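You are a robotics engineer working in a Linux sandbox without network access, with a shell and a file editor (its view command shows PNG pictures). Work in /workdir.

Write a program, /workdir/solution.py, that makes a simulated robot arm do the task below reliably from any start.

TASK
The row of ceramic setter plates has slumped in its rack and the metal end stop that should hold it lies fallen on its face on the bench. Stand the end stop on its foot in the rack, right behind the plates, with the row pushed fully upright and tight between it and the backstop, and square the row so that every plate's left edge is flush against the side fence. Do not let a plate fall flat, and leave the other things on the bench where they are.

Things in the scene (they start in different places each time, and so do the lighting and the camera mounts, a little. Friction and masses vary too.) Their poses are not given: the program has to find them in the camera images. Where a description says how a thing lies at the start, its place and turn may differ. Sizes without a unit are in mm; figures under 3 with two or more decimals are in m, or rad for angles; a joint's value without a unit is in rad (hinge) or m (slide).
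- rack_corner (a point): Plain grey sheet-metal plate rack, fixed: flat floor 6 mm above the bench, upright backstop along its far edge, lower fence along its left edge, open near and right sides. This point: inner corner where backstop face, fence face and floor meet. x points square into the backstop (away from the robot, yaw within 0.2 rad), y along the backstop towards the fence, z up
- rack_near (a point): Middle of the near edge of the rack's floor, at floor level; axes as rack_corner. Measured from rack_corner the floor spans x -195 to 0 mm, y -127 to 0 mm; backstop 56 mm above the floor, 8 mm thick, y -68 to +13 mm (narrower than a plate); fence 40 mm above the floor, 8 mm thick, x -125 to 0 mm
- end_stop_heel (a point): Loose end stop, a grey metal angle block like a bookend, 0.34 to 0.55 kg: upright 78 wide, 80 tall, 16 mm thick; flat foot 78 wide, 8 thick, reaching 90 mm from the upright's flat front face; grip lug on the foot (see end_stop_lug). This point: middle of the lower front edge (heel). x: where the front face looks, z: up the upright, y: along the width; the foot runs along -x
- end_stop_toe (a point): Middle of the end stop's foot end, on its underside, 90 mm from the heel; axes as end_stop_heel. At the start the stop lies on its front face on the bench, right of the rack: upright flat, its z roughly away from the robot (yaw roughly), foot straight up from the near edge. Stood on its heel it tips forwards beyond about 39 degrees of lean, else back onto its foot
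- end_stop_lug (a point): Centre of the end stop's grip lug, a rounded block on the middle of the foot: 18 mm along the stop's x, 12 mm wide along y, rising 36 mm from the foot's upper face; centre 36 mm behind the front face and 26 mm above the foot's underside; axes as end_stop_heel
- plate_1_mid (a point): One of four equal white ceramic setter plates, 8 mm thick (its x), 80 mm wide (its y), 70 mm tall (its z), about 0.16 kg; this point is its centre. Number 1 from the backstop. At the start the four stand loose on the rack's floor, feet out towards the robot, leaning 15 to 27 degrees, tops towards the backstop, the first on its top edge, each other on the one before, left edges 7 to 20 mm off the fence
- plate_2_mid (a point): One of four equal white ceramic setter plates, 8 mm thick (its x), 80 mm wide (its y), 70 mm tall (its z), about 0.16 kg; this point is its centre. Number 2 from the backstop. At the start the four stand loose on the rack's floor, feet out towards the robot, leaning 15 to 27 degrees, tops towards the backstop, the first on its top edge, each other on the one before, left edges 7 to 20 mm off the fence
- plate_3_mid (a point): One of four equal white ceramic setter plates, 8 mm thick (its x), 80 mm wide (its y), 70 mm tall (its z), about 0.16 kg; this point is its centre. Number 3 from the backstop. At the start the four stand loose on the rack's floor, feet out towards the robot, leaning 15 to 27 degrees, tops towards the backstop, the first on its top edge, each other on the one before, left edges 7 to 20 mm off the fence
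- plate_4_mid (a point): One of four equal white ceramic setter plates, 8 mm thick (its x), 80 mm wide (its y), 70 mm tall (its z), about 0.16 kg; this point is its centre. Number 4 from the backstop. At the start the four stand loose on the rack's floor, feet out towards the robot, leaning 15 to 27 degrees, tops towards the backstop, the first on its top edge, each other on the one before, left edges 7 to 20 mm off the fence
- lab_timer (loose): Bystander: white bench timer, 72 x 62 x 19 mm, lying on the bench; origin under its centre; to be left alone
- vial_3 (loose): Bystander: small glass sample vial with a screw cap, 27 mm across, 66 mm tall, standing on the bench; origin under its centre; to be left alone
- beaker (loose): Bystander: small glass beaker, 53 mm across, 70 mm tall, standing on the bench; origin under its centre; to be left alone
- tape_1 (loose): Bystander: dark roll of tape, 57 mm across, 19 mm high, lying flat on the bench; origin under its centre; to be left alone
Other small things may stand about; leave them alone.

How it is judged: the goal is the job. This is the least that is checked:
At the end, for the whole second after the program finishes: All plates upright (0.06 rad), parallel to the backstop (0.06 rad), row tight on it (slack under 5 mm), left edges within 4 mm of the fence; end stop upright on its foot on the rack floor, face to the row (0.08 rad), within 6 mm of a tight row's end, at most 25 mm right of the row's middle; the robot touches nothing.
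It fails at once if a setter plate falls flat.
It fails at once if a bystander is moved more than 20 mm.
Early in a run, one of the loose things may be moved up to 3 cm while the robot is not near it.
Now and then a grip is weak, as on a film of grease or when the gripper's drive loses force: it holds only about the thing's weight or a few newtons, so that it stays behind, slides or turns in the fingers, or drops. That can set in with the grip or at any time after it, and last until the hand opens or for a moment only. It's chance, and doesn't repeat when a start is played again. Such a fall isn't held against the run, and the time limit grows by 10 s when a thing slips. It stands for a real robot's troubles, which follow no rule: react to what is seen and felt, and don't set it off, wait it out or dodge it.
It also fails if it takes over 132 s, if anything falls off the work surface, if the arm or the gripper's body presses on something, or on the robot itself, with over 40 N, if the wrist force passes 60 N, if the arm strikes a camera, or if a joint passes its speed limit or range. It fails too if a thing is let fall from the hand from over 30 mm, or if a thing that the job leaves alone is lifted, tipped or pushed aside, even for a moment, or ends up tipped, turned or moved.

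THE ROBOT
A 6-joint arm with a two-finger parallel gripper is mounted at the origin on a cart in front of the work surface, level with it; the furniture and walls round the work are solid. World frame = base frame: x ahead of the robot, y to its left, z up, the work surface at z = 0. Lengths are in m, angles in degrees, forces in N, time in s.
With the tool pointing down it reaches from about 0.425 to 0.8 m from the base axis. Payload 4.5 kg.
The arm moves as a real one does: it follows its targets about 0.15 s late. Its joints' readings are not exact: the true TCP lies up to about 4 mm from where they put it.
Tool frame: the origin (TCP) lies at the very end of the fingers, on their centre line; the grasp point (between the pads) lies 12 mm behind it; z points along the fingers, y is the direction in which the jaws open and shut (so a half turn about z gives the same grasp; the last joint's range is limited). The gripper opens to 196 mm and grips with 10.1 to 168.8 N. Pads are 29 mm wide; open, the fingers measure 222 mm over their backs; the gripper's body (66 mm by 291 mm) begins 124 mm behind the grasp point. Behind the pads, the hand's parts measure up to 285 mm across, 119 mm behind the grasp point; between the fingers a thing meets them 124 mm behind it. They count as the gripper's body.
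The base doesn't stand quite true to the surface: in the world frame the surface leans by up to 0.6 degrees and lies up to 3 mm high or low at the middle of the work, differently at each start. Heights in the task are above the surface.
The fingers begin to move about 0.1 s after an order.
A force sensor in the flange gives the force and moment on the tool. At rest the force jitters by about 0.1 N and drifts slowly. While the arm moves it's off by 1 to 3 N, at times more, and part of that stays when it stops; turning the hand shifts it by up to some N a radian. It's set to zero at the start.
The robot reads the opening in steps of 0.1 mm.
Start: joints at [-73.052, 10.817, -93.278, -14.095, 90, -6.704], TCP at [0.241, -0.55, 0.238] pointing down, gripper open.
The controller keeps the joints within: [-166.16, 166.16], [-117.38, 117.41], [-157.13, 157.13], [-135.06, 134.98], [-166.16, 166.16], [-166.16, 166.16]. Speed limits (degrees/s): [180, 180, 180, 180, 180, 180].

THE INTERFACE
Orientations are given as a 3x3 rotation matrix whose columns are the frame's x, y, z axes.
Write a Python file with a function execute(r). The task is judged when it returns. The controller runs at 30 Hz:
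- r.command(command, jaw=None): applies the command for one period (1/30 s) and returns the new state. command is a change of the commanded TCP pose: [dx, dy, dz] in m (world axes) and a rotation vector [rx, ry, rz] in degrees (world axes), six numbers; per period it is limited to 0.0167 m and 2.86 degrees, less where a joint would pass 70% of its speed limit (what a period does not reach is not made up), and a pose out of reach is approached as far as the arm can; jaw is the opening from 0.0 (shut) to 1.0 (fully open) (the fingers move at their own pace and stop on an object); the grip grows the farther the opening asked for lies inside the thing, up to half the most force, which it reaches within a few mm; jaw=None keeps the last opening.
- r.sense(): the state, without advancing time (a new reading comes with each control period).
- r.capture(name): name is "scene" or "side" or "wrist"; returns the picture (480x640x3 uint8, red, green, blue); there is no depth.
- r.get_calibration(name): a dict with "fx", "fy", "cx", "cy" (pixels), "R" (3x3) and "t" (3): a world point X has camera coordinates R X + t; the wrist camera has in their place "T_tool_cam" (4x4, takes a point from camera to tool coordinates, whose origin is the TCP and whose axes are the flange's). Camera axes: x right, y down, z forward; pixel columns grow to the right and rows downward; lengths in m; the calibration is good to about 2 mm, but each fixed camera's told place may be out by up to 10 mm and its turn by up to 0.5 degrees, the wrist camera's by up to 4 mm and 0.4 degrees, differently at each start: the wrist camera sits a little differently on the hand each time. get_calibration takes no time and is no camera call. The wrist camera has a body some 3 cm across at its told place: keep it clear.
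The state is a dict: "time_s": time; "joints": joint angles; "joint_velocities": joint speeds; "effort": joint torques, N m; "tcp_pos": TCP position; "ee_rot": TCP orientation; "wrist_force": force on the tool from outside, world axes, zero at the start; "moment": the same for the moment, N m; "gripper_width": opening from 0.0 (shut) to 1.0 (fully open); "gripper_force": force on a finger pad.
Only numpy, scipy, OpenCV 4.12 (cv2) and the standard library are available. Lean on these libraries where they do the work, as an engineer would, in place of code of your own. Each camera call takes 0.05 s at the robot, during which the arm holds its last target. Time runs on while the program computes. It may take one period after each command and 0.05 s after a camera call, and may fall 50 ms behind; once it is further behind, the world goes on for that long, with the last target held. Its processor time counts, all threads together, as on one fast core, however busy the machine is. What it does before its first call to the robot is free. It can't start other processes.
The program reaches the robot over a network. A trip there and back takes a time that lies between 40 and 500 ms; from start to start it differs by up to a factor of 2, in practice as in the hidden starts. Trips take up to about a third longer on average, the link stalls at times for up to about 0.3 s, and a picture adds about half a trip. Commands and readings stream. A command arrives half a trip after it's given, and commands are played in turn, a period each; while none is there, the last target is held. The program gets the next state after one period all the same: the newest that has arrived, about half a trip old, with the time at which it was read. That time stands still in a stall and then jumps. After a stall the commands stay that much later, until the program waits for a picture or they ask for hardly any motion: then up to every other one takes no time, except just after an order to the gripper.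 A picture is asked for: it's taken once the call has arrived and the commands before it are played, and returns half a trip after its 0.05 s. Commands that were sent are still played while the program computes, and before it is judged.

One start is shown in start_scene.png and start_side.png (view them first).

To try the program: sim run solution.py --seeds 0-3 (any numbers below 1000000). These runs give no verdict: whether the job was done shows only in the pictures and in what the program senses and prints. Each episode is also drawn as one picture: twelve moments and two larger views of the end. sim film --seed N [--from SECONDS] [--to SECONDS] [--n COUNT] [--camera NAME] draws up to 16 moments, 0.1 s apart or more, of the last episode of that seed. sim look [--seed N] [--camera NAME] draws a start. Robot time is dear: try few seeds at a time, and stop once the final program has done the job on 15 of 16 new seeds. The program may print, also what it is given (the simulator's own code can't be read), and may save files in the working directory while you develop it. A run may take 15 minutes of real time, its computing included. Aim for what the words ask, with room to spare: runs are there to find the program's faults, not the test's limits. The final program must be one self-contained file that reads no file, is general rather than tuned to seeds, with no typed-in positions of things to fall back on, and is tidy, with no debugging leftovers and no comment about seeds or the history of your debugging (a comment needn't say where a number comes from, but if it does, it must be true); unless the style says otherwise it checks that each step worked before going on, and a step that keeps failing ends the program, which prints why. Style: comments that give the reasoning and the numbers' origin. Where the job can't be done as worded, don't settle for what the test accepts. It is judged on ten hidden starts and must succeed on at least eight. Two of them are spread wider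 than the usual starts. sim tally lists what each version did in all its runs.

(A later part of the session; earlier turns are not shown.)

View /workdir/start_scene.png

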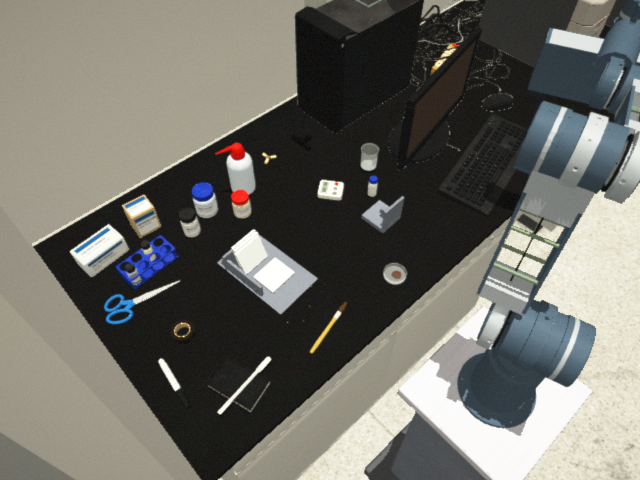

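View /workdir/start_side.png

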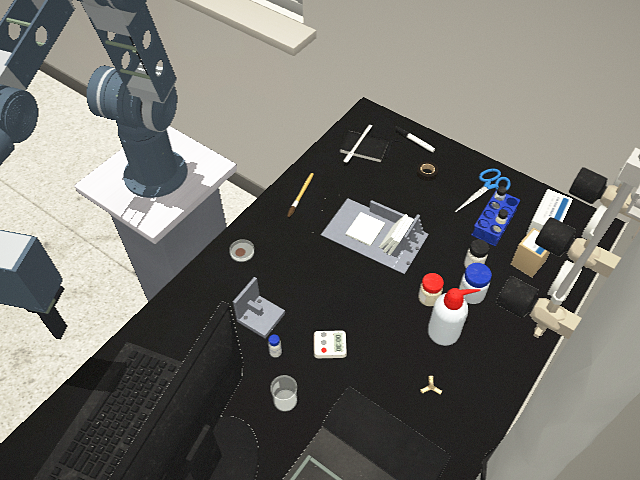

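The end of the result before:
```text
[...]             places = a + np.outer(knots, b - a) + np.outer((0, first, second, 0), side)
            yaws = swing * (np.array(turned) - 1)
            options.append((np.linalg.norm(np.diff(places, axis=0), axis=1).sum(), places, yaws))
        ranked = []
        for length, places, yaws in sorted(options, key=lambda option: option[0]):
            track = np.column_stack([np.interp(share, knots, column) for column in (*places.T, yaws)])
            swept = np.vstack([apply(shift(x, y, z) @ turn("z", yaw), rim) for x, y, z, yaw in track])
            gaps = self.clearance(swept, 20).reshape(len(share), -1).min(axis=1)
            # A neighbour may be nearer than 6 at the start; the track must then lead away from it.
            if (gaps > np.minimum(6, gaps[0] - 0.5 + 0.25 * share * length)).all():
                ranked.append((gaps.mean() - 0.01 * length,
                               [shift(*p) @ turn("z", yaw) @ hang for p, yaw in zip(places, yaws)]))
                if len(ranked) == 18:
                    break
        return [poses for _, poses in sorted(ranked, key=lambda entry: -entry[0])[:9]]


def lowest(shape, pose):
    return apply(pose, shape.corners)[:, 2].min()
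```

```bash
cd /workdir && sed -n 305,340p solution.py; echo ......; sed -n 620,930p solution.py
```

```bash
cd /workdir && sed -n 930,1230p solution.py; cat devtail.py
```

View /workdir/pics/film_30_2004.png

View /workdir/pics/film_30_2007.png

```text
        return matches

    def residuals(x, matches, scale):
        errors = np.concatenate([
            ((view.project(apply(pose, points), camera) - found) * normals).sum(axis=1)
            for (view, points, found, normals, _), (pose, camera) in zip(matches, model(x * sigmas))])
        # Cauchy loss on the edges only: shadows give false matches, the priors never do.
        return np.r_[np.sign(errors) * scale * np.sqrt(np.log1p((errors / scale)**2)), x]

    x = np.zeros(len(sigmas))
    for reach in reaches:
        x = least_squares(residuals, x, args=(pair(x, reach), reach / 4), ftol=1e-3, max_nfev=8).x
    found, visible = np.sum([(len(points), count) for _, points, _, _, count in pair(x, 1.0)], axis=0)
    return x * sigmas, found / max(visible, 30)


def refine(views, shape, pose, sigmas, reaches=(5, 3, 2), blockers=()):
    """Fits a pose; `sigmas` are for shifts along and turns about the world axes."""
    centre = shift(*apply(pose, shape.points.mean(axis=0)))
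    about_centre = inv(centre) @ pose

    def model(x):
        moved = centre @ twist(x) @ about_centre
        return [(moved, view.pose) for view in views]

    x, quality = fit([(view, shape, blockers) for view in views], model, sigmas, reaches)
    return centre @ twist(x) @ about_centre, quality


def locate(views, shape, poses, span, step, sigmas, blockers=(), reaches=(5, 3, 2)):
    """Searches, refines the best few finds and returns the best as (pose, quality)."""
    return max((refine(views, shape, pose, sigmas, reaches, blockers)
                for pose in search(views, shape, poses, span, step, blockers)), key=lambda f: f[1])


# ---------------------------------------------------------------------------
......
    return apply(pose, shape.corners)[:, 2].min()


def above(tool):
    """Where the hand comes from and leaves to: the tips higher than anything it handles."""
    rise = max(115 - tool[2, 3], 0)
    return shift(*(-0.25 * rise * tool[:2, 2]), rise) @ tool


def lug_grasp(angle):
    """Tool pose in the stop's frame: 0 is along the foot, 90 straight down onto it.

    The fingertips' corners, 14.5 from their centre line, stay 5.5 off upright and foot."""
    sin, cos = np.sin(np.radians(angle)), np.cos(np.radians(angle))
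    return hand_at(-21.5 - 14.5 * sin, 0, max(13.5 + 14.5 * cos, 20), pitch=90 - angle)


def lying_at(spot, yaw, height):
    """Pose of the stop face down with its lug over `spot`."""
    return shift(*spot, height - LUG_CENTRE[0, 3]) @ turn("z", yaw) @ ON_FACE @ inv(LUG_CENTRE)


def rolled(pose, angle):
    """The stop turned about its lug, from its face towards its foot."""
    return pose @ LUG_CENTRE @ turn("y", -angle) @ inv(LUG_CENTRE)


def resting_at(spot, yaws, height):
    """The stop's poses at rest with its lug over `spot`: on its face and on its foot."""
    lying = [lying_at(spot, yaw, height) for yaw in yaws]
    return lying + [shift(*spot, height) @ turn("z", yaw) @ shift(-LUG_CENTRE[0, 3]) for yaw in yaws]


def plan_roll(room, stop, high):
    """Grasp, route and arc that stand the lying stop up; None if there are none.

    This near its base the arm can point the fingers only 15 to 20 degrees outwards
    but 66 sideways, so the stop is yawed on the route until the roll is mostly sideways.
    Where the monitor leaves no room to grasp with the other 24 degrees of tilt, the
    roll ends on the heel, at least 15 degrees inside the stop's tipping limit of 39."""
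    lifted = shift(z=CARRY_HEIGHT) @ stop
    spots = list(room.free_spots((stop @ LUG_CENTRE)[:3, 3], 7))
    tilt = next((tilt for tilt in (34, 29, 24, 20, 16, 12, 8, 4, 0)
                 if room.allows([above(stop @ lug_grasp(tilt)), stop @ lug_grasp(tilt)])), None)
    if tilt is None:
        return None
    grasp, tries = lug_grasp(tilt), 0
    # If it can, the hand comes upright before it sets off, as it then needs the least room.
    swept = np.vstack([apply(rolled(lifted, angle), STOP.points) for angle in (tilt / 2, tilt)])
    upright = room.clearance(swept, 7).min() > 6 and room.allows([lifted @ grasp, rolled(lifted, tilt) @ grasp])
    first = tilt if upright else 0
    for spot, yaw in itertools.product(spots, (40, 52, 64)):
        arc = [rolled(lying_at(spot, yaw, lifted[2, 3]), angle)
               for angle in np.linspace(first, min(tilt + 66, 90), 6)]
        down = shift(z=stop[2, 3] - lowest(STOP, arc[-1])) @ arc[-1] @ grasp
        # Once it stands, the hand must be able to take it from above even if it lands 15 mm off.
        if (monitor_gap(HAND_BODY, hand_at(*spot, 20, yaw) @ shift(5)) > 21
                and room.allows([arc[0] @ grasp, arc[-1] @ grasp, down, above(down)])):
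            route = room.route(rolled(lifted, first), arc[0], grasp, high)
            tries += 1
            if route or tries == 3:  # planning time counts against the clock
                return route and (grasp, [lifted, *route], arc)
    return None


def plan_lift(room, stop, high):
    """Poses that lift the lying stop, drawing it out from under the monitor first if need be."""
    for far, bearing in [(0, 0), *itertools.product((15, 30, 45, 60, 80), (180, 150, 210, 120, 90))]:
        out = shift(*far * turn("z", bearing)[:3, 0]) @ stop
        slide = subdivide([shift(z=2) @ stop, shift(z=2) @ out], 10, 6)
        if (monitor_gap(STOP, shift(z=HIGH_CARRY if high else CARRY_HEIGHT) @ out) > 7
                and (not far or all(room.clearance(apply(pose, STOP.points), 5).min() > 1 for pose in slide[1:]))):
            return [*slide, shift(z=CARRY_HEIGHT) @ out]
    return None


def plan_shift(room, stop, high):
    """Grasp, lift and route that bring the lying stop to where the roll has room.

    Pinching the raised foot turns the hand's long body by 90 degrees and lets it
    lean away from the monitor."""
    lift = plan_lift(room, stop, high)
    if lift is None:
        return None
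    # The tips stay 17 above the lug; the second place on the foot is further from the monitor.
    pinches = (shift(-62, y, 4) @ inv(ON_FACE) @ hand_at(0, 0, 0, flip, lean) for y, lean, flip
               in itertools.product((0, 18), (0, 15, -15, 30, -30, 45, -45, 55, -55), (90, -90)))
    grasps = list(itertools.islice((grasp for grasp in pinches if room.allows(
        [above(stop @ grasp), stop @ grasp, lift[-1] @ grasp])), 4))
    for spot in room.free_spots((stop @ LUG_CENTRE)[:3, 3], 8):
        goal = lying_at(spot, np.clip(heading(stop), -10, 20), lift[-1][2, 3])
        grasp = next((grasp for grasp in grasps if room.fits(above(goal @ grasp))), None)
        if grasp is not None and monitor_gap(HAND_BODY, goal @ lug_grasp(8)) > 15:
            route = room.route(lift[-1], goal, grasp, high)
            if route:
                return grasp, lift, route
    return None


# ---------------------------------------------------------------------------
# The job
# ---------------------------------------------------------------------------

STOP_AREA = (470.0, -190.0)  # middle of the part of the bench that is searched for the stop
ROW_END = -32.0  # four plates of 8
STOP_LINE = -42.5  # puts the 78 wide stop 3.5 off the fence, nearly in the row's middle


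class Job:
    def __init__(self, robot):
        self.robot, self.arm = robot, Arm(robot)
        self.lens = robot.get_calibration("wrist")
        self.mount = np.array(self.lens["T_tool_cam"], float)
        self.mount[:3, 3] *= 1000
        self.rack = self.stop = self.room = None
        self.flat_plate = self.row_foot = None
        self.grasp = None  # tool pose in the frame of the thing held
        self.tries = collections.Counter()

    def say(self, text):
        print(f"[{self.arm.state['time_s']:5.1f} s] {text}")

    def begin(self, step, tries=4):
        """Announces a step; one that has to be done too often ends the program."""
        self.tries[step] += 1
        if self.tries[step] > tries:
            raise Failure(f"{step} has not worked in {tries} tries")
        self.say(step)

    # -- Looking -------------------------------------------------------------

    def scene_view(self):
        lens = self.robot.get_calibration("scene")
        to_camera = shift(*1000 * np.array(lens["t"]))
        to_camera[:3, :3] = lens["R"]
        return View(self.robot.capture("scene"), lens, inv(to_camera))

    def look(self, tool=None):
        """A wrist picture, from `tool` or from where the hand is."""
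        arm = self.arm
        if tool is not None:
            self.travel(tool)
        # The picture queues behind the commands; this lets the arm catch up with them.
        arm.wait(0.2 if tool is None else 0.4)
        picture = self.robot.capture("wrist")
        arm.state = self.robot.sense()
        arm.settle()
        hand, arm.idle_force = arm.sensed(), np.array(arm.state["wrist_force"])
        return View(picture, self.lens, hand @ self.mount, arm.state["joints"],
                    [(fingers(arm.width(), margin=3), hand)])

    def vantage(self, x, y, z, yaw, pitch):
        """Hand pose over the rack. Near the base the hand must point less outwards, so it
        moves on a little instead, which keeps the same spot in the picture."""
        for less in (0, 4, 8, 12, 16):
            tool = self.rack @ hand_at(x + 1.5 * less, y, z, yaw, pitch - less)
            if self.room.fits(tool):
                return tool
        raise Failure("the camera cannot be brought over the rack")

    def survey(self):
        """Finds rack, plates and stop, and calibrates the wrist camera on the rack."""
        scene = [self.scene_view()]
        # The search covers the bench within the arm's reach, ahead and to the left.
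        rough, quality = locate(scene, RACK, [shift(650, 150, FLOOR_HEIGHT) @ turn("z", yaw)
                                              for yaw in range(-21, 22, 3)],
                                (140, 240, 0), 5, [10, 10, 2, 0.3, 0.3, 3], reaches=(3, 2))
        if quality < 0.5:
            raise Failure("the rack is not in the scene picture")
        self.rack, self.room = rough, Room(rough)
        self.stop = self.spot_stop(scene)

        # Turning the hand between pictures tells an error of the mount from one of the rack.
        views = [self.look(self.vantage(*place))
                 for place in ((-165, -55, 130, 0, 10), (-80, -120, 115, 70, 10), (-120, -55, 115, 0, -8))]
        told, hands = self.mount, [forward(view.joints) for view in views]
        # The open pads are in the same pictures and fix the camera's height above the fingertips.
        targets = [(view, RACK, [(SLUMPED_ROW, rough)]) for view in views]
        targets += [(View(view.picture, self.lens, view.pose, view.joints), PAD_GAP, ()) for view in views]

        def model(x):
            rack, mount = rough @ twist(x[:6]), told @ twist(x[6:])
            return [(rack, hand @ mount) for hand in hands] + [(hand, hand @ mount) for hand in hands]

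        sigmas = [20, 20, 3, 0.4, 0.4, 2] + [2.5] * 3 + [0.25] * 3  # from the stated tolerances
        x, quality = fit(targets, model, sigmas, (22, 12, 7, 4, 2, 2))
        if quality < 0.55:
            raise Failure("the rack does not match the wrist pictures")
        self.rack, self.mount = rough @ twist(x[:6]), told @ twist(x[6:])
        self.room = Room(self.rack)
        self.find_plates(views[:2])

    def spot_stop(self, views):
        """The stop's rough pose, searched for over all the bench in reach right of the rack."""
        poses = resting_at(STOP_AREA, range(-88, 89, 8), 0)
        return locate(views, STOP, poses, (170, 190, 0), 5, [10, 10, 2, 0.3, 0.3, 5], reaches=(3, 2))[0]

    def find_plates(self, views):
        """Notes where the row's foot ends and whether a plate lies flat before it."""
        rack, blockers = self.rack, [(RACK, self.rack)]
        flat = [rack @ shift(-153, -59, 8) @ turn("z", yaw) @ ON_FACE for yaw in range(-16, 17, 4)]
        pose, quality = locate(views, PLATE, flat, (33, 18, 0), 3, [5, 5, 0.3, 0.1, 0.1, 3], blockers)
        self.flat_plate = pose if quality > 0.72 else None
        # Whatever its lean, the last plate's top was seen about 23 from the backstop in a row
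        # of three and 31 in a row of four; that tells it from the plates behind it.
        top = -31 if self.flat_plate is None else -23
        leaning = [rack @ shift(top - 70 * np.sin(np.radians(lean)), -56, 8 * np.sin(np.radians(lean)))
                   @ turn("y", lean) for lean in range(0, 39, 2)]
        pose, quality = locate(views, PLATE, leaning, (4, 16, 0), 2, [3, 5, 0.3, 0.1, 2, 1], blockers, (3, 2))
        # If the foot does not show, allow for the greatest lean that the task names.
        self.row_foot = (inv(rack) @ pose)[0, 3] if quality > 0.7 else top - 70 * np.sin(np.radians(27))

    def surface(self, place, in_rack=False):
        """Height of the rack's floor at a place, or of the bench as seen beside the rack."""
        local = np.clip(apply(inv(self.rack), [*place[:2], 0]), (-195, -127, 0), 0)
        return apply(self.rack, local)[2] - (0 if in_rack else FLOOR_HEIGHT)

    def over_rack(self, pose, margin=0.0):
        """Share of the stop that is above the rack's floor, or within `margin` of that."""
        return np.mean(RACK.gap(apply(inv(self.rack) @ pose, STOP.points) * [1, 1, 0]) <= margin)

    def find_stop(self, views, span):
        """Looks for the stop at rest near where it was last known; True if it is found."""
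        spot, yaw = (self.stop @ LUG_CENTRE)[:2, 3], heading(self.stop)
        share = self.over_rack(self.stop)
        height = self.surface(spot, in_rack=share > 0.5)
        slant = 3 if self.over_rack(self.stop, 10) > 0 and share < 0.9 else 0.4  # astride the floor's edge
        yaws = np.arange(-90, 91, 6) if span > 40 else yaw + np.arange(-18, 19, 6)
        pose, quality = locate(views, STOP, resting_at(spot, yaws, height), (span, span, 0), 4,
                               [10, 10, 1 + slant, slant, slant, 5],
                               [(RACK, self.rack), (TIGHT_ROW, self.rack), MONITOR])
        if quality > 0.7:
            self.stop = pose
        return quality > 0.7

    def overhead(self, place, height=225.0):
        """Hand pose with the camera over `place`; at full height the hand passes over the monitor."""
        for z, yaw in itertools.product((height, 225.0), (0, -30)):
            tool = hand_at(*place[:2], z, yaw) @ shift(-60)
            if self.room.fits(tool):
                return tool
        raise Failure("the camera cannot be brought over the end stop")

    def map_bench(self):
        """Finds the stop afresh, and the clutter between it and the rack."""
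        for _ in range(2):
            place = (self.stop @ LUG_CENTRE)[:3, 3]
            entry = apply(self.rack, [-190, -127, 0])  # the floor's near right corner
            between = 0.7 * entry + 0.3 * place
            beside = min(place[0], 520), max(place[1] - 30, -275)  # where the monitor does not hide it
            views = [self.look(self.overhead(between)), self.look(self.overhead(beside))]
            if self.find_stop(views[1:], 80):  # it is measured best in mid-picture
                self.room = Room(self.rack, views, self.stop)
                return
            self.stop = self.spot_stop([self.look(self.overhead(STOP_AREA, 330))])
        raise Failure("the end stop cannot be found lying on its face or standing")

    def inspect_row(self):
        """Finds the stop in the rack and returns each plate's gap to the fence.

        Stop and floor are the same grey from above; from behind and to the right
        the stop's darker sides show."""
        self.arm.opening = 120.0
        view = self.look(self.vantage(-130, -120, 110, 20, 14))
        # Fitting the rack to this very picture cancels the arm's and the camera's errors.
        rack, _ = refine([view], RACK, self.rack, [1.5, 1.5, 0.3, 0.05, 0.05, 0.3], (3, 2),
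                         [(SLUMPED_ROW, self.rack), (STOP, self.stop)])
        if not self.find_stop([view], 24):
            raise Slip("the end stop is not where it was left")
        self.stop = self.rack @ inv(rack) @ self.stop
        ys, gaps = np.arange(-115, 6, 0.25), []
        for middle in (-4, -12, -20, -26.5):  # the taller stop hides part of the last top
            tops = np.stack(np.broadcast_arrays(middle + np.arange(-1, 1.1, 0.5)[:, None], ys, 70.0), axis=-1)
            red = view.colours(view.project(apply(rack, tops)))[..., 0].mean(axis=0)
            # The warm white top begins with a step up and ends with a step down 80 mm on.
            rise = np.gradient(red)
            up, down = np.maximum(rise[:-320], 0), np.maximum(-rise[320:], 0)
            gaps.append(-80 - ys[np.argmax((up + 0.2) * (down + 0.2))])
        return np.array(gaps)

    # -- Handling ------------------------------------------------------------

    def travel(self, goal):
        """Takes the empty hand to a pose above the work, over the monitor if need be."""
        here = self.arm.pose
        # A straight line between far poses would pass too near the base; joint space bows out.
        middle = forward((joints_for(here) + joints_for(goal)) / 2)
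        up, bowed, over = (shift(z=max(225 - pose[2, 3], 0)) @ pose for pose in (here, middle, goal))
        aside = shift(-60, 60)  # away from the monitor
        for way in ([goal], [bowed, goal], [over, goal], [up, goal], [up, bowed, over, goal],
                    [up, aside @ over, aside @ goal, goal]):
            if all(map(self.room.fits, subdivide([here, *way], 18, 4)[1:])):
                # The arm's lag cuts corners in proportion to its speed.
                return self.arm.follow(way, 400 if len(way) == 1 else 250)
        raise Failure("the hand has no clear way")

    def take(self, pose, grasp, width):
        arm = self.arm
        arm.opening = LUG_OPENING
        self.travel(above(pose @ grasp))
        arm.follow([pose @ grasp], 150)
        arm.wait(0.15)
        self.grasp = grasp
        arm.grip(width)

    def held(self):
        return self.arm.pose @ inv(self.grasp)

    def carry(self, poses, speed=150.0):
        self.arm.follow([pose @ self.grasp for pose in poses], speed, 55, guarded=True)
```

```text

    def see_held(self, shape):
        """Pose of the held thing relative to where it should be, how far that is off, and how sure."""
        view = self.look()
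        expected = self.arm.sensed() @ inv(self.grasp)
        seen, quality = refine([view], shape, expected, [3, 3, 3, 2, 2, 2], (8, 4, 2),
                               [(RACK, self.rack), MONITOR])
        return inv(expected) @ seen, *distance(seen @ self.grasp, expected @ self.grasp), quality

    def check_hold(self, shape):
        """Raises Slip unless a picture shows the thing in the hand as it was taken."""
        error, slid, turned, quality = self.see_held(shape)
        # A plate is seen white on white, with fewer edges. Firm grips read up to 5 mm and
        # 2 degrees, or 5 degrees with the stop face down, when its pitch hardly shows.
        face_down = self.held()[2, 2] < 0.5
        if quality < (0.5 if shape is PLATE else 0.7) or slid > 7 or turned > (8 if face_down else 4):
            raise Slip("it has moved in the fingers")
        if shape is STOP:  # from this close its place in the hand is known better than before the grip
            centre = shape.points.mean(axis=0)
            self.grasp = shift(*(centre - apply(error, centre))) @ self.grasp

    def set_down(self, surface, by_feel=3.0):
        """Lowers the stop, the last `by_feel` mm by feel; the camera reads heights up to 5 too high."""
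        self.arm.move_by(-UP * max(lowest(STOP, self.held()) - surface - by_feel, 0), 80)
        if not self.arm.touch_down(by_feel + 9) or lowest(STOP, self.held()) > surface + 4:
            raise Slip("the end stop did not touch down where it should")

    def let_go(self, back_off=2.0):
        """Opens, draws the fingers back from the upright and lifts them out."""
        arm = self.arm
        self.stop, self.grasp = arm.sensed() @ inv(self.grasp), None
        arm.release(LUG_OPENING)
        arm.move_by(turn("z", heading(self.stop))[:3, 0] * -back_off, 25)
        arm.follow([above(arm.pose)], 200)

    def give_up_hold(self):
        """After a slip: puts the stop down where it is, if it is still held, and backs out."""
        arm = self.arm
        still_held, arm.held_width = arm.held_width, None
        if still_held:
            surface = self.surface(arm.pose[:3, 3], in_rack=self.over_rack(self.held()) > 0)
            drop = lowest(STOP, self.held()) - surface - 1
            if drop > 1:
                arm.opening = still_held - 0.6  # a light grip gives way, so this can be brisk
                arm.press(-UP, drop, force=3.0, lead=4.0)
        self.let_go(0)

    # -- The steps -----------------------------------------------------------

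    def stand_stop(self):
        """Rolls the lying stop onto its foot or, failing that, moves it to where that can be done."""
        for high in (False, True):
            for planner, step in ((plan_roll, self.roll_stop), (plan_shift, self.shift_stop)):
                plan = planner(self.room, self.stop, high)
                if plan:
                    return step(*plan)
        raise Failure("the hand has no room to take the end stop")

    def roll_stop(self, grasp, route, arc):
        lean = np.degrees(np.arccos(min(arc[-1][2, 2], 1)))
        self.begin("rolling the end stop onto its foot")
        bench = lowest(STOP, self.stop)
        self.take(self.stop, grasp, 12)
        self.carry(route[:1], 80)
        self.check_hold(STOP)
        self.carry([*route[1:], *arc])
        try:
            self.check_hold(STOP)
        except Slip:
            if self.arm.held_width:
                # It sags towards face down, so that is how to put it back.
                face_down = rolled(arc[-1], lean - 90)
                self.carry(arc[::-1] + [face_down] * self.room.fits(above(face_down @ grasp)))
            raise
        self.set_down(bench)
        # Left on its heel, the stop tips back against the fingertips, 43 mm up the
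        # upright, and follows them down onto its foot.
        self.let_go(2 + 50 * np.sin(np.radians(lean)))
        self.stop = self.stop @ turn("y", -lean)

    def shift_stop(self, grasp, lift, route):
        self.begin("moving the end stop to a roomier place")
        bench = lowest(STOP, self.stop)
        self.take(self.stop, grasp, 8)
        self.carry(lift, 50)
        self.check_hold(STOP)
        self.carry(route[1:])
        self.check_hold(STOP)
        self.set_down(bench)
        self.let_go(0)

    def bring_stop_in(self):
        """Carries the standing stop to just before the row, 1 mm above the rack's floor."""
        self.begin("carrying the end stop into the rack")
        arm, rack, grasp = self.arm, self.rack, lug_grasp(90)
        hover = CARRY_HEIGHT - FLOOR_HEIGHT
        # The route ends 16 or more from the row's envelope and the fence; the rest is straight.
        entry = rack @ shift(min(self.row_foot - 24, -86), -58, hover)
        lifted = shift(z=CARRY_HEIGHT) @ self.stop
        route = self.room.route(lifted, entry, grasp, False) or self.room.route(lifted, entry, grasp, True)
        if route is None:
            raise Failure("there is no way to carry the end stop into the rack")
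        self.take(self.stop, grasp, 12)
        self.carry(route[:1], 80)
        # A stop that has sagged would strike the floor's edge, and one that is slipping
        # should not be lifted high: check just before either.
        route = subdivide(route, 10, 5)
        edge = next(i for i, pose in enumerate(route[1:])
                    if self.over_rack(pose, 8) or pose[2, 3] > max(lifted[2, 3], entry[2, 3]) + 1)
        if not self.over_rack(route[0]):
            self.carry(route[:edge + 1])
            self.check_hold(STOP)
        self.carry([*route[edge:], rack @ shift(self.row_foot - 7, STOP_LINE, hover)], 110)
        # Grey on grey, the stop may not show here. Unless it is seen in place, feel all the way.
        _, slid, turned, quality = self.see_held(STOP)
        sure = quality > 0.65 and slid < 2.5 and turned < 2.5
        self.set_down(self.surface(arm.pose[:3, 3], in_rack=True), 3 if sure else hover + 1)
        arm.move_by(UP, 20)  # clear of the floor, only the row is felt

    def retake_stop(self):
        """Takes the stop where it stands in the rack and lines it up, just off the floor."""
        self.begin("taking the end stop again to tighten the row", tries=3)
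        local = inv(self.rack) @ self.stop
        self.take(self.stop, lug_grasp(90), 12)
        back = 1 + 39 * abs(np.sin(np.radians(heading(local))))  # room for its corners to swing
        self.carry([shift(z=1.5) @ self.stop,
                    self.rack @ shift(local[0, 3] - back, STOP_LINE, local[2, 3] + 1.5)], 20)

    def push_row(self):
        """The stop's face pushes the plates' feet in, which stands them up, until they resist."""
        self.say("pushing the row tight")
        ahead = self.rack[:3, 0]
        way = ROW_END - (inv(self.rack) @ self.held())[0, 3]
        # Measured: raising the plates takes 2 N, and the arm gives 16 N/mm this way. If a weak
        # grip lets the bare fingers slide on to the upright, that is 5.5 mm more and twice as stiff.
        if not self.arm.press(ahead, way + 9, force=8.0, lead=1.0, free=way - 2.5):
            raise Slip("the row gave no resistance")
        self.arm.move_by(-0.7 * (UP + ahead), 20)  # unloaded, the opening fingers cannot drag it
        self.let_go()

    def behind_row(self):
        local = inv(self.rack) @ self.stop
        return local[2, 2] > 0.98 and local[0, 3] > -110 and -80 < local[1, 3] < -30 and abs(heading(local)) < 15

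    def square_row(self, gaps):
        """Pushes all four right edges at once with the flat back of the shut fingers."""
        self.begin("squaring the row", tries=3)
        arm, rack = self.arm, self.rack
        arm.opening = 0.0
        way = max(gaps.max(), 20) + 6  # the task puts plates up to 20 off the fence
        # The 29 wide finger overlaps the fourth plate by 4 and passes the stop by 4.
        start = rack @ hand_at(ROW_END + 18.5, -80 - way - 13, 16)
        self.travel(above(start))
        arm.follow([start], 120)
        # Measured: 6 N/mm sideways. Sliding the plates takes only about 3 N.
        arm.press(rack[:3, 1], way + 5, force=11.0, lead=2.2, free=way - 1)
        arm.move_by(-6 * rack[:3, 1], 40)
        arm.follow([above(arm.pose)], 200)

    def pinch_plate(self, grasp, width, spare):
        """Grips the flat plate by two edges, fingertips just off the floor, which is felt for."""
        arm, tool = self.arm, self.flat_plate @ grasp
        arm.opening = width + 2 * spare
        self.travel(shift(z=110) @ tool)
        arm.follow([shift(z=16) @ tool], 200)
        arm.follow([shift(z=2.5) @ tool], 30)
        if not arm.touch_down(7):
            raise Slip("the fingertips did not meet the rack's floor")
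        arm.move_by(0.6 * UP, 20)
        self.grasp = grasp
        arm.grip(width, squeeze=2.2)  # so small a contact sinks 1 mm into the pads

    def slide_plate_out(self):
        """The fence leaves no room for a finger beside the flat plate: move it by its ends."""
        self.begin("sliding the flat plate away from the fence")
        arm = self.arm
        gap = self.row_foot - apply(inv(self.rack) @ self.flat_plate, PLATE.corners)[:, 0].max()
        if gap < 15:
            raise Failure("no finger fits between the flat plate and the row")
        self.pinch_plate(shift(8, 0, 35) @ inv(ON_FACE) @ hand_at(0, 0, 0, 90), 70, min((gap - 12) / 2, 5))
        height = (inv(self.rack) @ self.held())[2, 3]
        goal = self.rack @ shift(-180, -65, height) @ ON_FACE
        self.carry([shift(z=2) @ self.held(), shift(z=2) @ goal, shift(z=0.4) @ goal], 50)
        arm.release(80)

    def lean_plate(self):
        """Takes the flat plate by its sides, swings its far edge up and sets it on the row.

        Where a plate has slid flat the floor is slippery, and it slides again if it is
        left at the row's lean. So it is used to push the row up to about 11 degrees."""
        self.begin("setting the flat plate on the row")
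        arm, rack = self.arm, self.rack
        start = self.row_foot - 13  # 8 for the plate's thickness and 5 to spare

        def standing(x, lean, lift):
            # 22 off the fence, the left finger has room to open.
            return rack @ shift(x, -62, 8 * np.sin(np.radians(lean)) + lift) @ turn("y", lean)

        # Only the fingertips' corners reach the flat plate; by touch they lie 12.5 off centre.
        corner = shift(8, 0, 31) @ inv(ON_FACE)
        for lean, tilt in itertools.product((11, 14, 17, 20, 23), (42, 45, 48, 51, 38, 34, 30)):
            grasp = corner @ hand_at(0, 0, 0, pitch=-tilt) @ shift(-12.5)
            if (self.room.allows([shift(z=z) @ self.flat_plate @ grasp for z in (0, 110)])
                    and self.room.allows([standing(start, lean, lift) @ grasp for lift in (0, 100)])):
                break
        else:
            raise Failure("the arm cannot turn the flat plate up")
        self.pinch_plate(grasp, 80, 4.5)
        near, _, top = (inv(rack) @ self.held())[:3, 3]
        floor = top - 8.6  # where it was felt
        arc = [standing(x, angle, floor + 5) for x, angle in np.linspace((near, 90), (start, lean), 8)]
        self.carry(arc[:1], 40)
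        self.carry(arc, 100)
        try:
            self.check_hold(PLATE)
        except Slip:
            if arm.held_width:
                self.carry([*arc[::-1], standing(near, 90, floor + 2)], 100)
            raise
        arm.move_by(-2 * UP, 20)
        if not arm.touch_down(8):
            raise Slip("the plate did not meet the floor")
        arm.move_by(0.8 * UP, 20)
        # At 11 degrees, four plates put the last one's middle plane at -33.4 at the grip's height.
        way = -33.4 - apply(inv(rack) @ self.held(), [4, 0, 31])[0]
        arm.press(rack[:3, 0], way, force=9.0, lead=1.6, free=way - 3)
        arm.move_by(-0.6 * UP, 20)
        arm.release(87)

    def restore_plate(self):
        """Puts a plate that lies flat in the rack back in the row."""
        arm = self.arm
        while self.flat_plate is not None:
            corners = apply(inv(self.rack) @ self.flat_plate, PLATE.corners)
            try:
                if corners[:, 1].max() > -20 or corners[:, 0].min() > -172:
                    self.slide_plate_out()
                else:
                    self.lean_plate()
            except Slip as slip:
                self.say(f"trying again: {slip}")
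                arm.release(arm.opening + 10)
            self.grasp = None
            arm.move_by(UP * (115 - arm.pose[2, 3]), 150)
            self.find_plates([self.look(self.vantage(-160, -60, 115, 0, 5))])

    def next_step(self):
        """Does whatever the last pictures call for; True once nothing is left to do."""
        if self.behind_row():
            gaps = self.inspect_row()
            local = inv(self.rack) @ self.stop
            slack, skew = ROW_END - local[0, 3], distance(local, np.eye(4))[1]
            self.say(f"slack {slack:.1f} mm, stop askew {skew:.1f} degrees, "
                     f"gaps to the fence {np.round(gaps, 1)} mm")
            if slack < -5:
                raise Failure("the row is a plate short")
            # These limits are about half of what the task allows, and twice the camera's scatter.
            if slack < 2.5 and skew < 2 and local[1, 3] > STOP_LINE - 8:
                if gaps.max() < 2:
                    return True
                self.square_row(gaps)
            elif self.behind_row():
                self.retake_stop()
                self.push_row()
        elif self.stop[2, 2] > 0.7:
            self.bring_stop_in()
            self.push_row()
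        else:
            self.stand_stop()
            view = self.look(self.overhead((self.stop @ LUG_CENTRE)[:3, 3], 130))
            if not self.find_stop([view], 32):
                self.map_bench()
        return False

    def run(self):
        self.survey()
        self.restore_plate()
        self.map_bench()
        for _ in range(14):  # without a mishap it takes four or five
            try:
                if self.next_step():
                    return
            except Slip as slip:
                self.say(f"trying again: {slip}")
                had_hold = self.grasp is not None
                if had_hold:
                    self.give_up_hold()
                if not (had_hold and self.behind_row()):
                    self.map_bench()
        raise Failure("the row is still not tight and square after repeated tries")


def execute(r):
    cv2.setNumThreads(1)
    job = Job(r)
    try:
        job.run()
        job.say("done: the row is upright, tight and against the fence")
    except Failure as failure:
        job.say(f"giving up: {failure}")


# ---- development instrumentation (not part of solution.py)
import pickle as _pk, traceback as _tb
np.set_printoptions(precision=2,suppress=True,linewidth=170)
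_D=dict(views=[],fits=[],log=[]);_J=[]
def _six(p):
    return np.r_[p[:3,3],Rotation.from_matrix(p[:3,:3]).as_euler('ZXY',degrees=True)].round(1)
def _wrap(o,n,f):
    g=o[n] if isinstance(o,dict) else getattr(o,n)
    def h(*a,**k): return f(g,*a,**k)
    o.__setitem__(n,h) if isinstance(o,dict) else setattr(o,n,h)
def _t(): return '   %.1f'%_J[0].arm.state['time_s']
def _name(s): return {id(RACK):'RACK',id(STOP):'STOP',id(PLATE):'PLATE'}[id(s)]
def _v(g,s,pic,*a,**k): g(s,pic,*a,**k);s.n=len(_D['views']);_D['views'].append((pic,s))
_wrap(View,'__init__',_v)
_in=[0]
def _loc(g,views,shape,*a,**k):
    _in[0]=1;p,q=g(views,shape,*a,**k);_in[0]=0;_D['fits'].append(([v.n for v in views],_name(shape),p,q))
    R=_J[0].rack;print(_t(),'locate',[v.n for v in views],_name(shape),_six(p) if R is None or (shape is STOP and p[1,3]<-90) else ('rel',_six(inv(R)@p)),round(q,2));return p,q
_wrap(globals(),'locate',_loc)
def _ref(g,views,shape,pose,*a,**k):
    p,q=g(views,shape,pose,*a,**k)
    if not _in[0]: _D['fits'].append(([v.n for v in views],_name(shape),p,q));print(_t(),'refine',[v.n for v in views],_name(shape),_six(inv(pose)@p),round(q,2),'grip',round(_J[0].arm.state['gripper_force']),round(_J[0].arm.width(),1),np.round(_J[0].arm.state['wrist_force'],1))
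    return p,q
_wrap(globals(),'refine',_ref)
def _st(g,s,p):
    try: g(s,p)
    finally: _D['log'].append((s.pose,s.opening,s.state))
_wrap(Arm,'step',_st)
def _pr(g,s,d,travel,*a,**k):
    p=s.pose;n=len(_D['log']);t=_t();r=g(s,d,travel,*a,**k);_D.setdefault('press',[]).append((n,len(_D['log']),d))
    print(t,_t(),'press',np.round(d,1),r,'moved %.1f of %.1f'%((s.pose-p)[:3,3]@d,travel),'tcp',_six(inv(_J[0].rack)@s.pose)[:3]);return r
_wrap(Arm,'press',_pr)
def _ji(g,s,r): _J[:]=[s];g(s,r)
_wrap(Job,'__init__',_ji)
def _ro(g,s,*a):
    r=g(s,*a);_D.setdefault('routes',[]).append((r,np.array(s.clutter.data)))
    if r and r[1][2,3]>60: print('   high route')
    return r
_wrap(Room,'route',_ro)
def _fi(g,t,*a):
    x,q=g(t,*a)
    if len(x)>6: print(_t(),"bundle",x,round(q,2))
    return x,q
_wrap(globals(),"fit",_fi)
_ex=execute
def execute(r):
    for v in _D.values():
        if isinstance(v,list): v.clear()
    try: _ex(r)
    except Exception: print(_tb.format_exc())
    finally:
        j=_J[0];tag='%d_%d'%tuple(j.rack[:2,3]) if j.rack is not None else 'none'
        F=np.array([s['wrist_force'] for _,_,s in _D['log']])
        print('   press peaks',[round(float(np.linalg.norm(F[a:b+25]-F[a],axis=1).max())) for a,b,_ in _D.get('press',[])],'tag',tag)
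        _pk.dump({**_D,'views':[(p,v.lens,v.pose,v.joints,[(b.boxes,T) for b,T in v.blockers]) for p,v in _D['views']],'rack':j.rack,'mount':j.mount},open('data/run_%s.pkl'%tag,'wb'))
```

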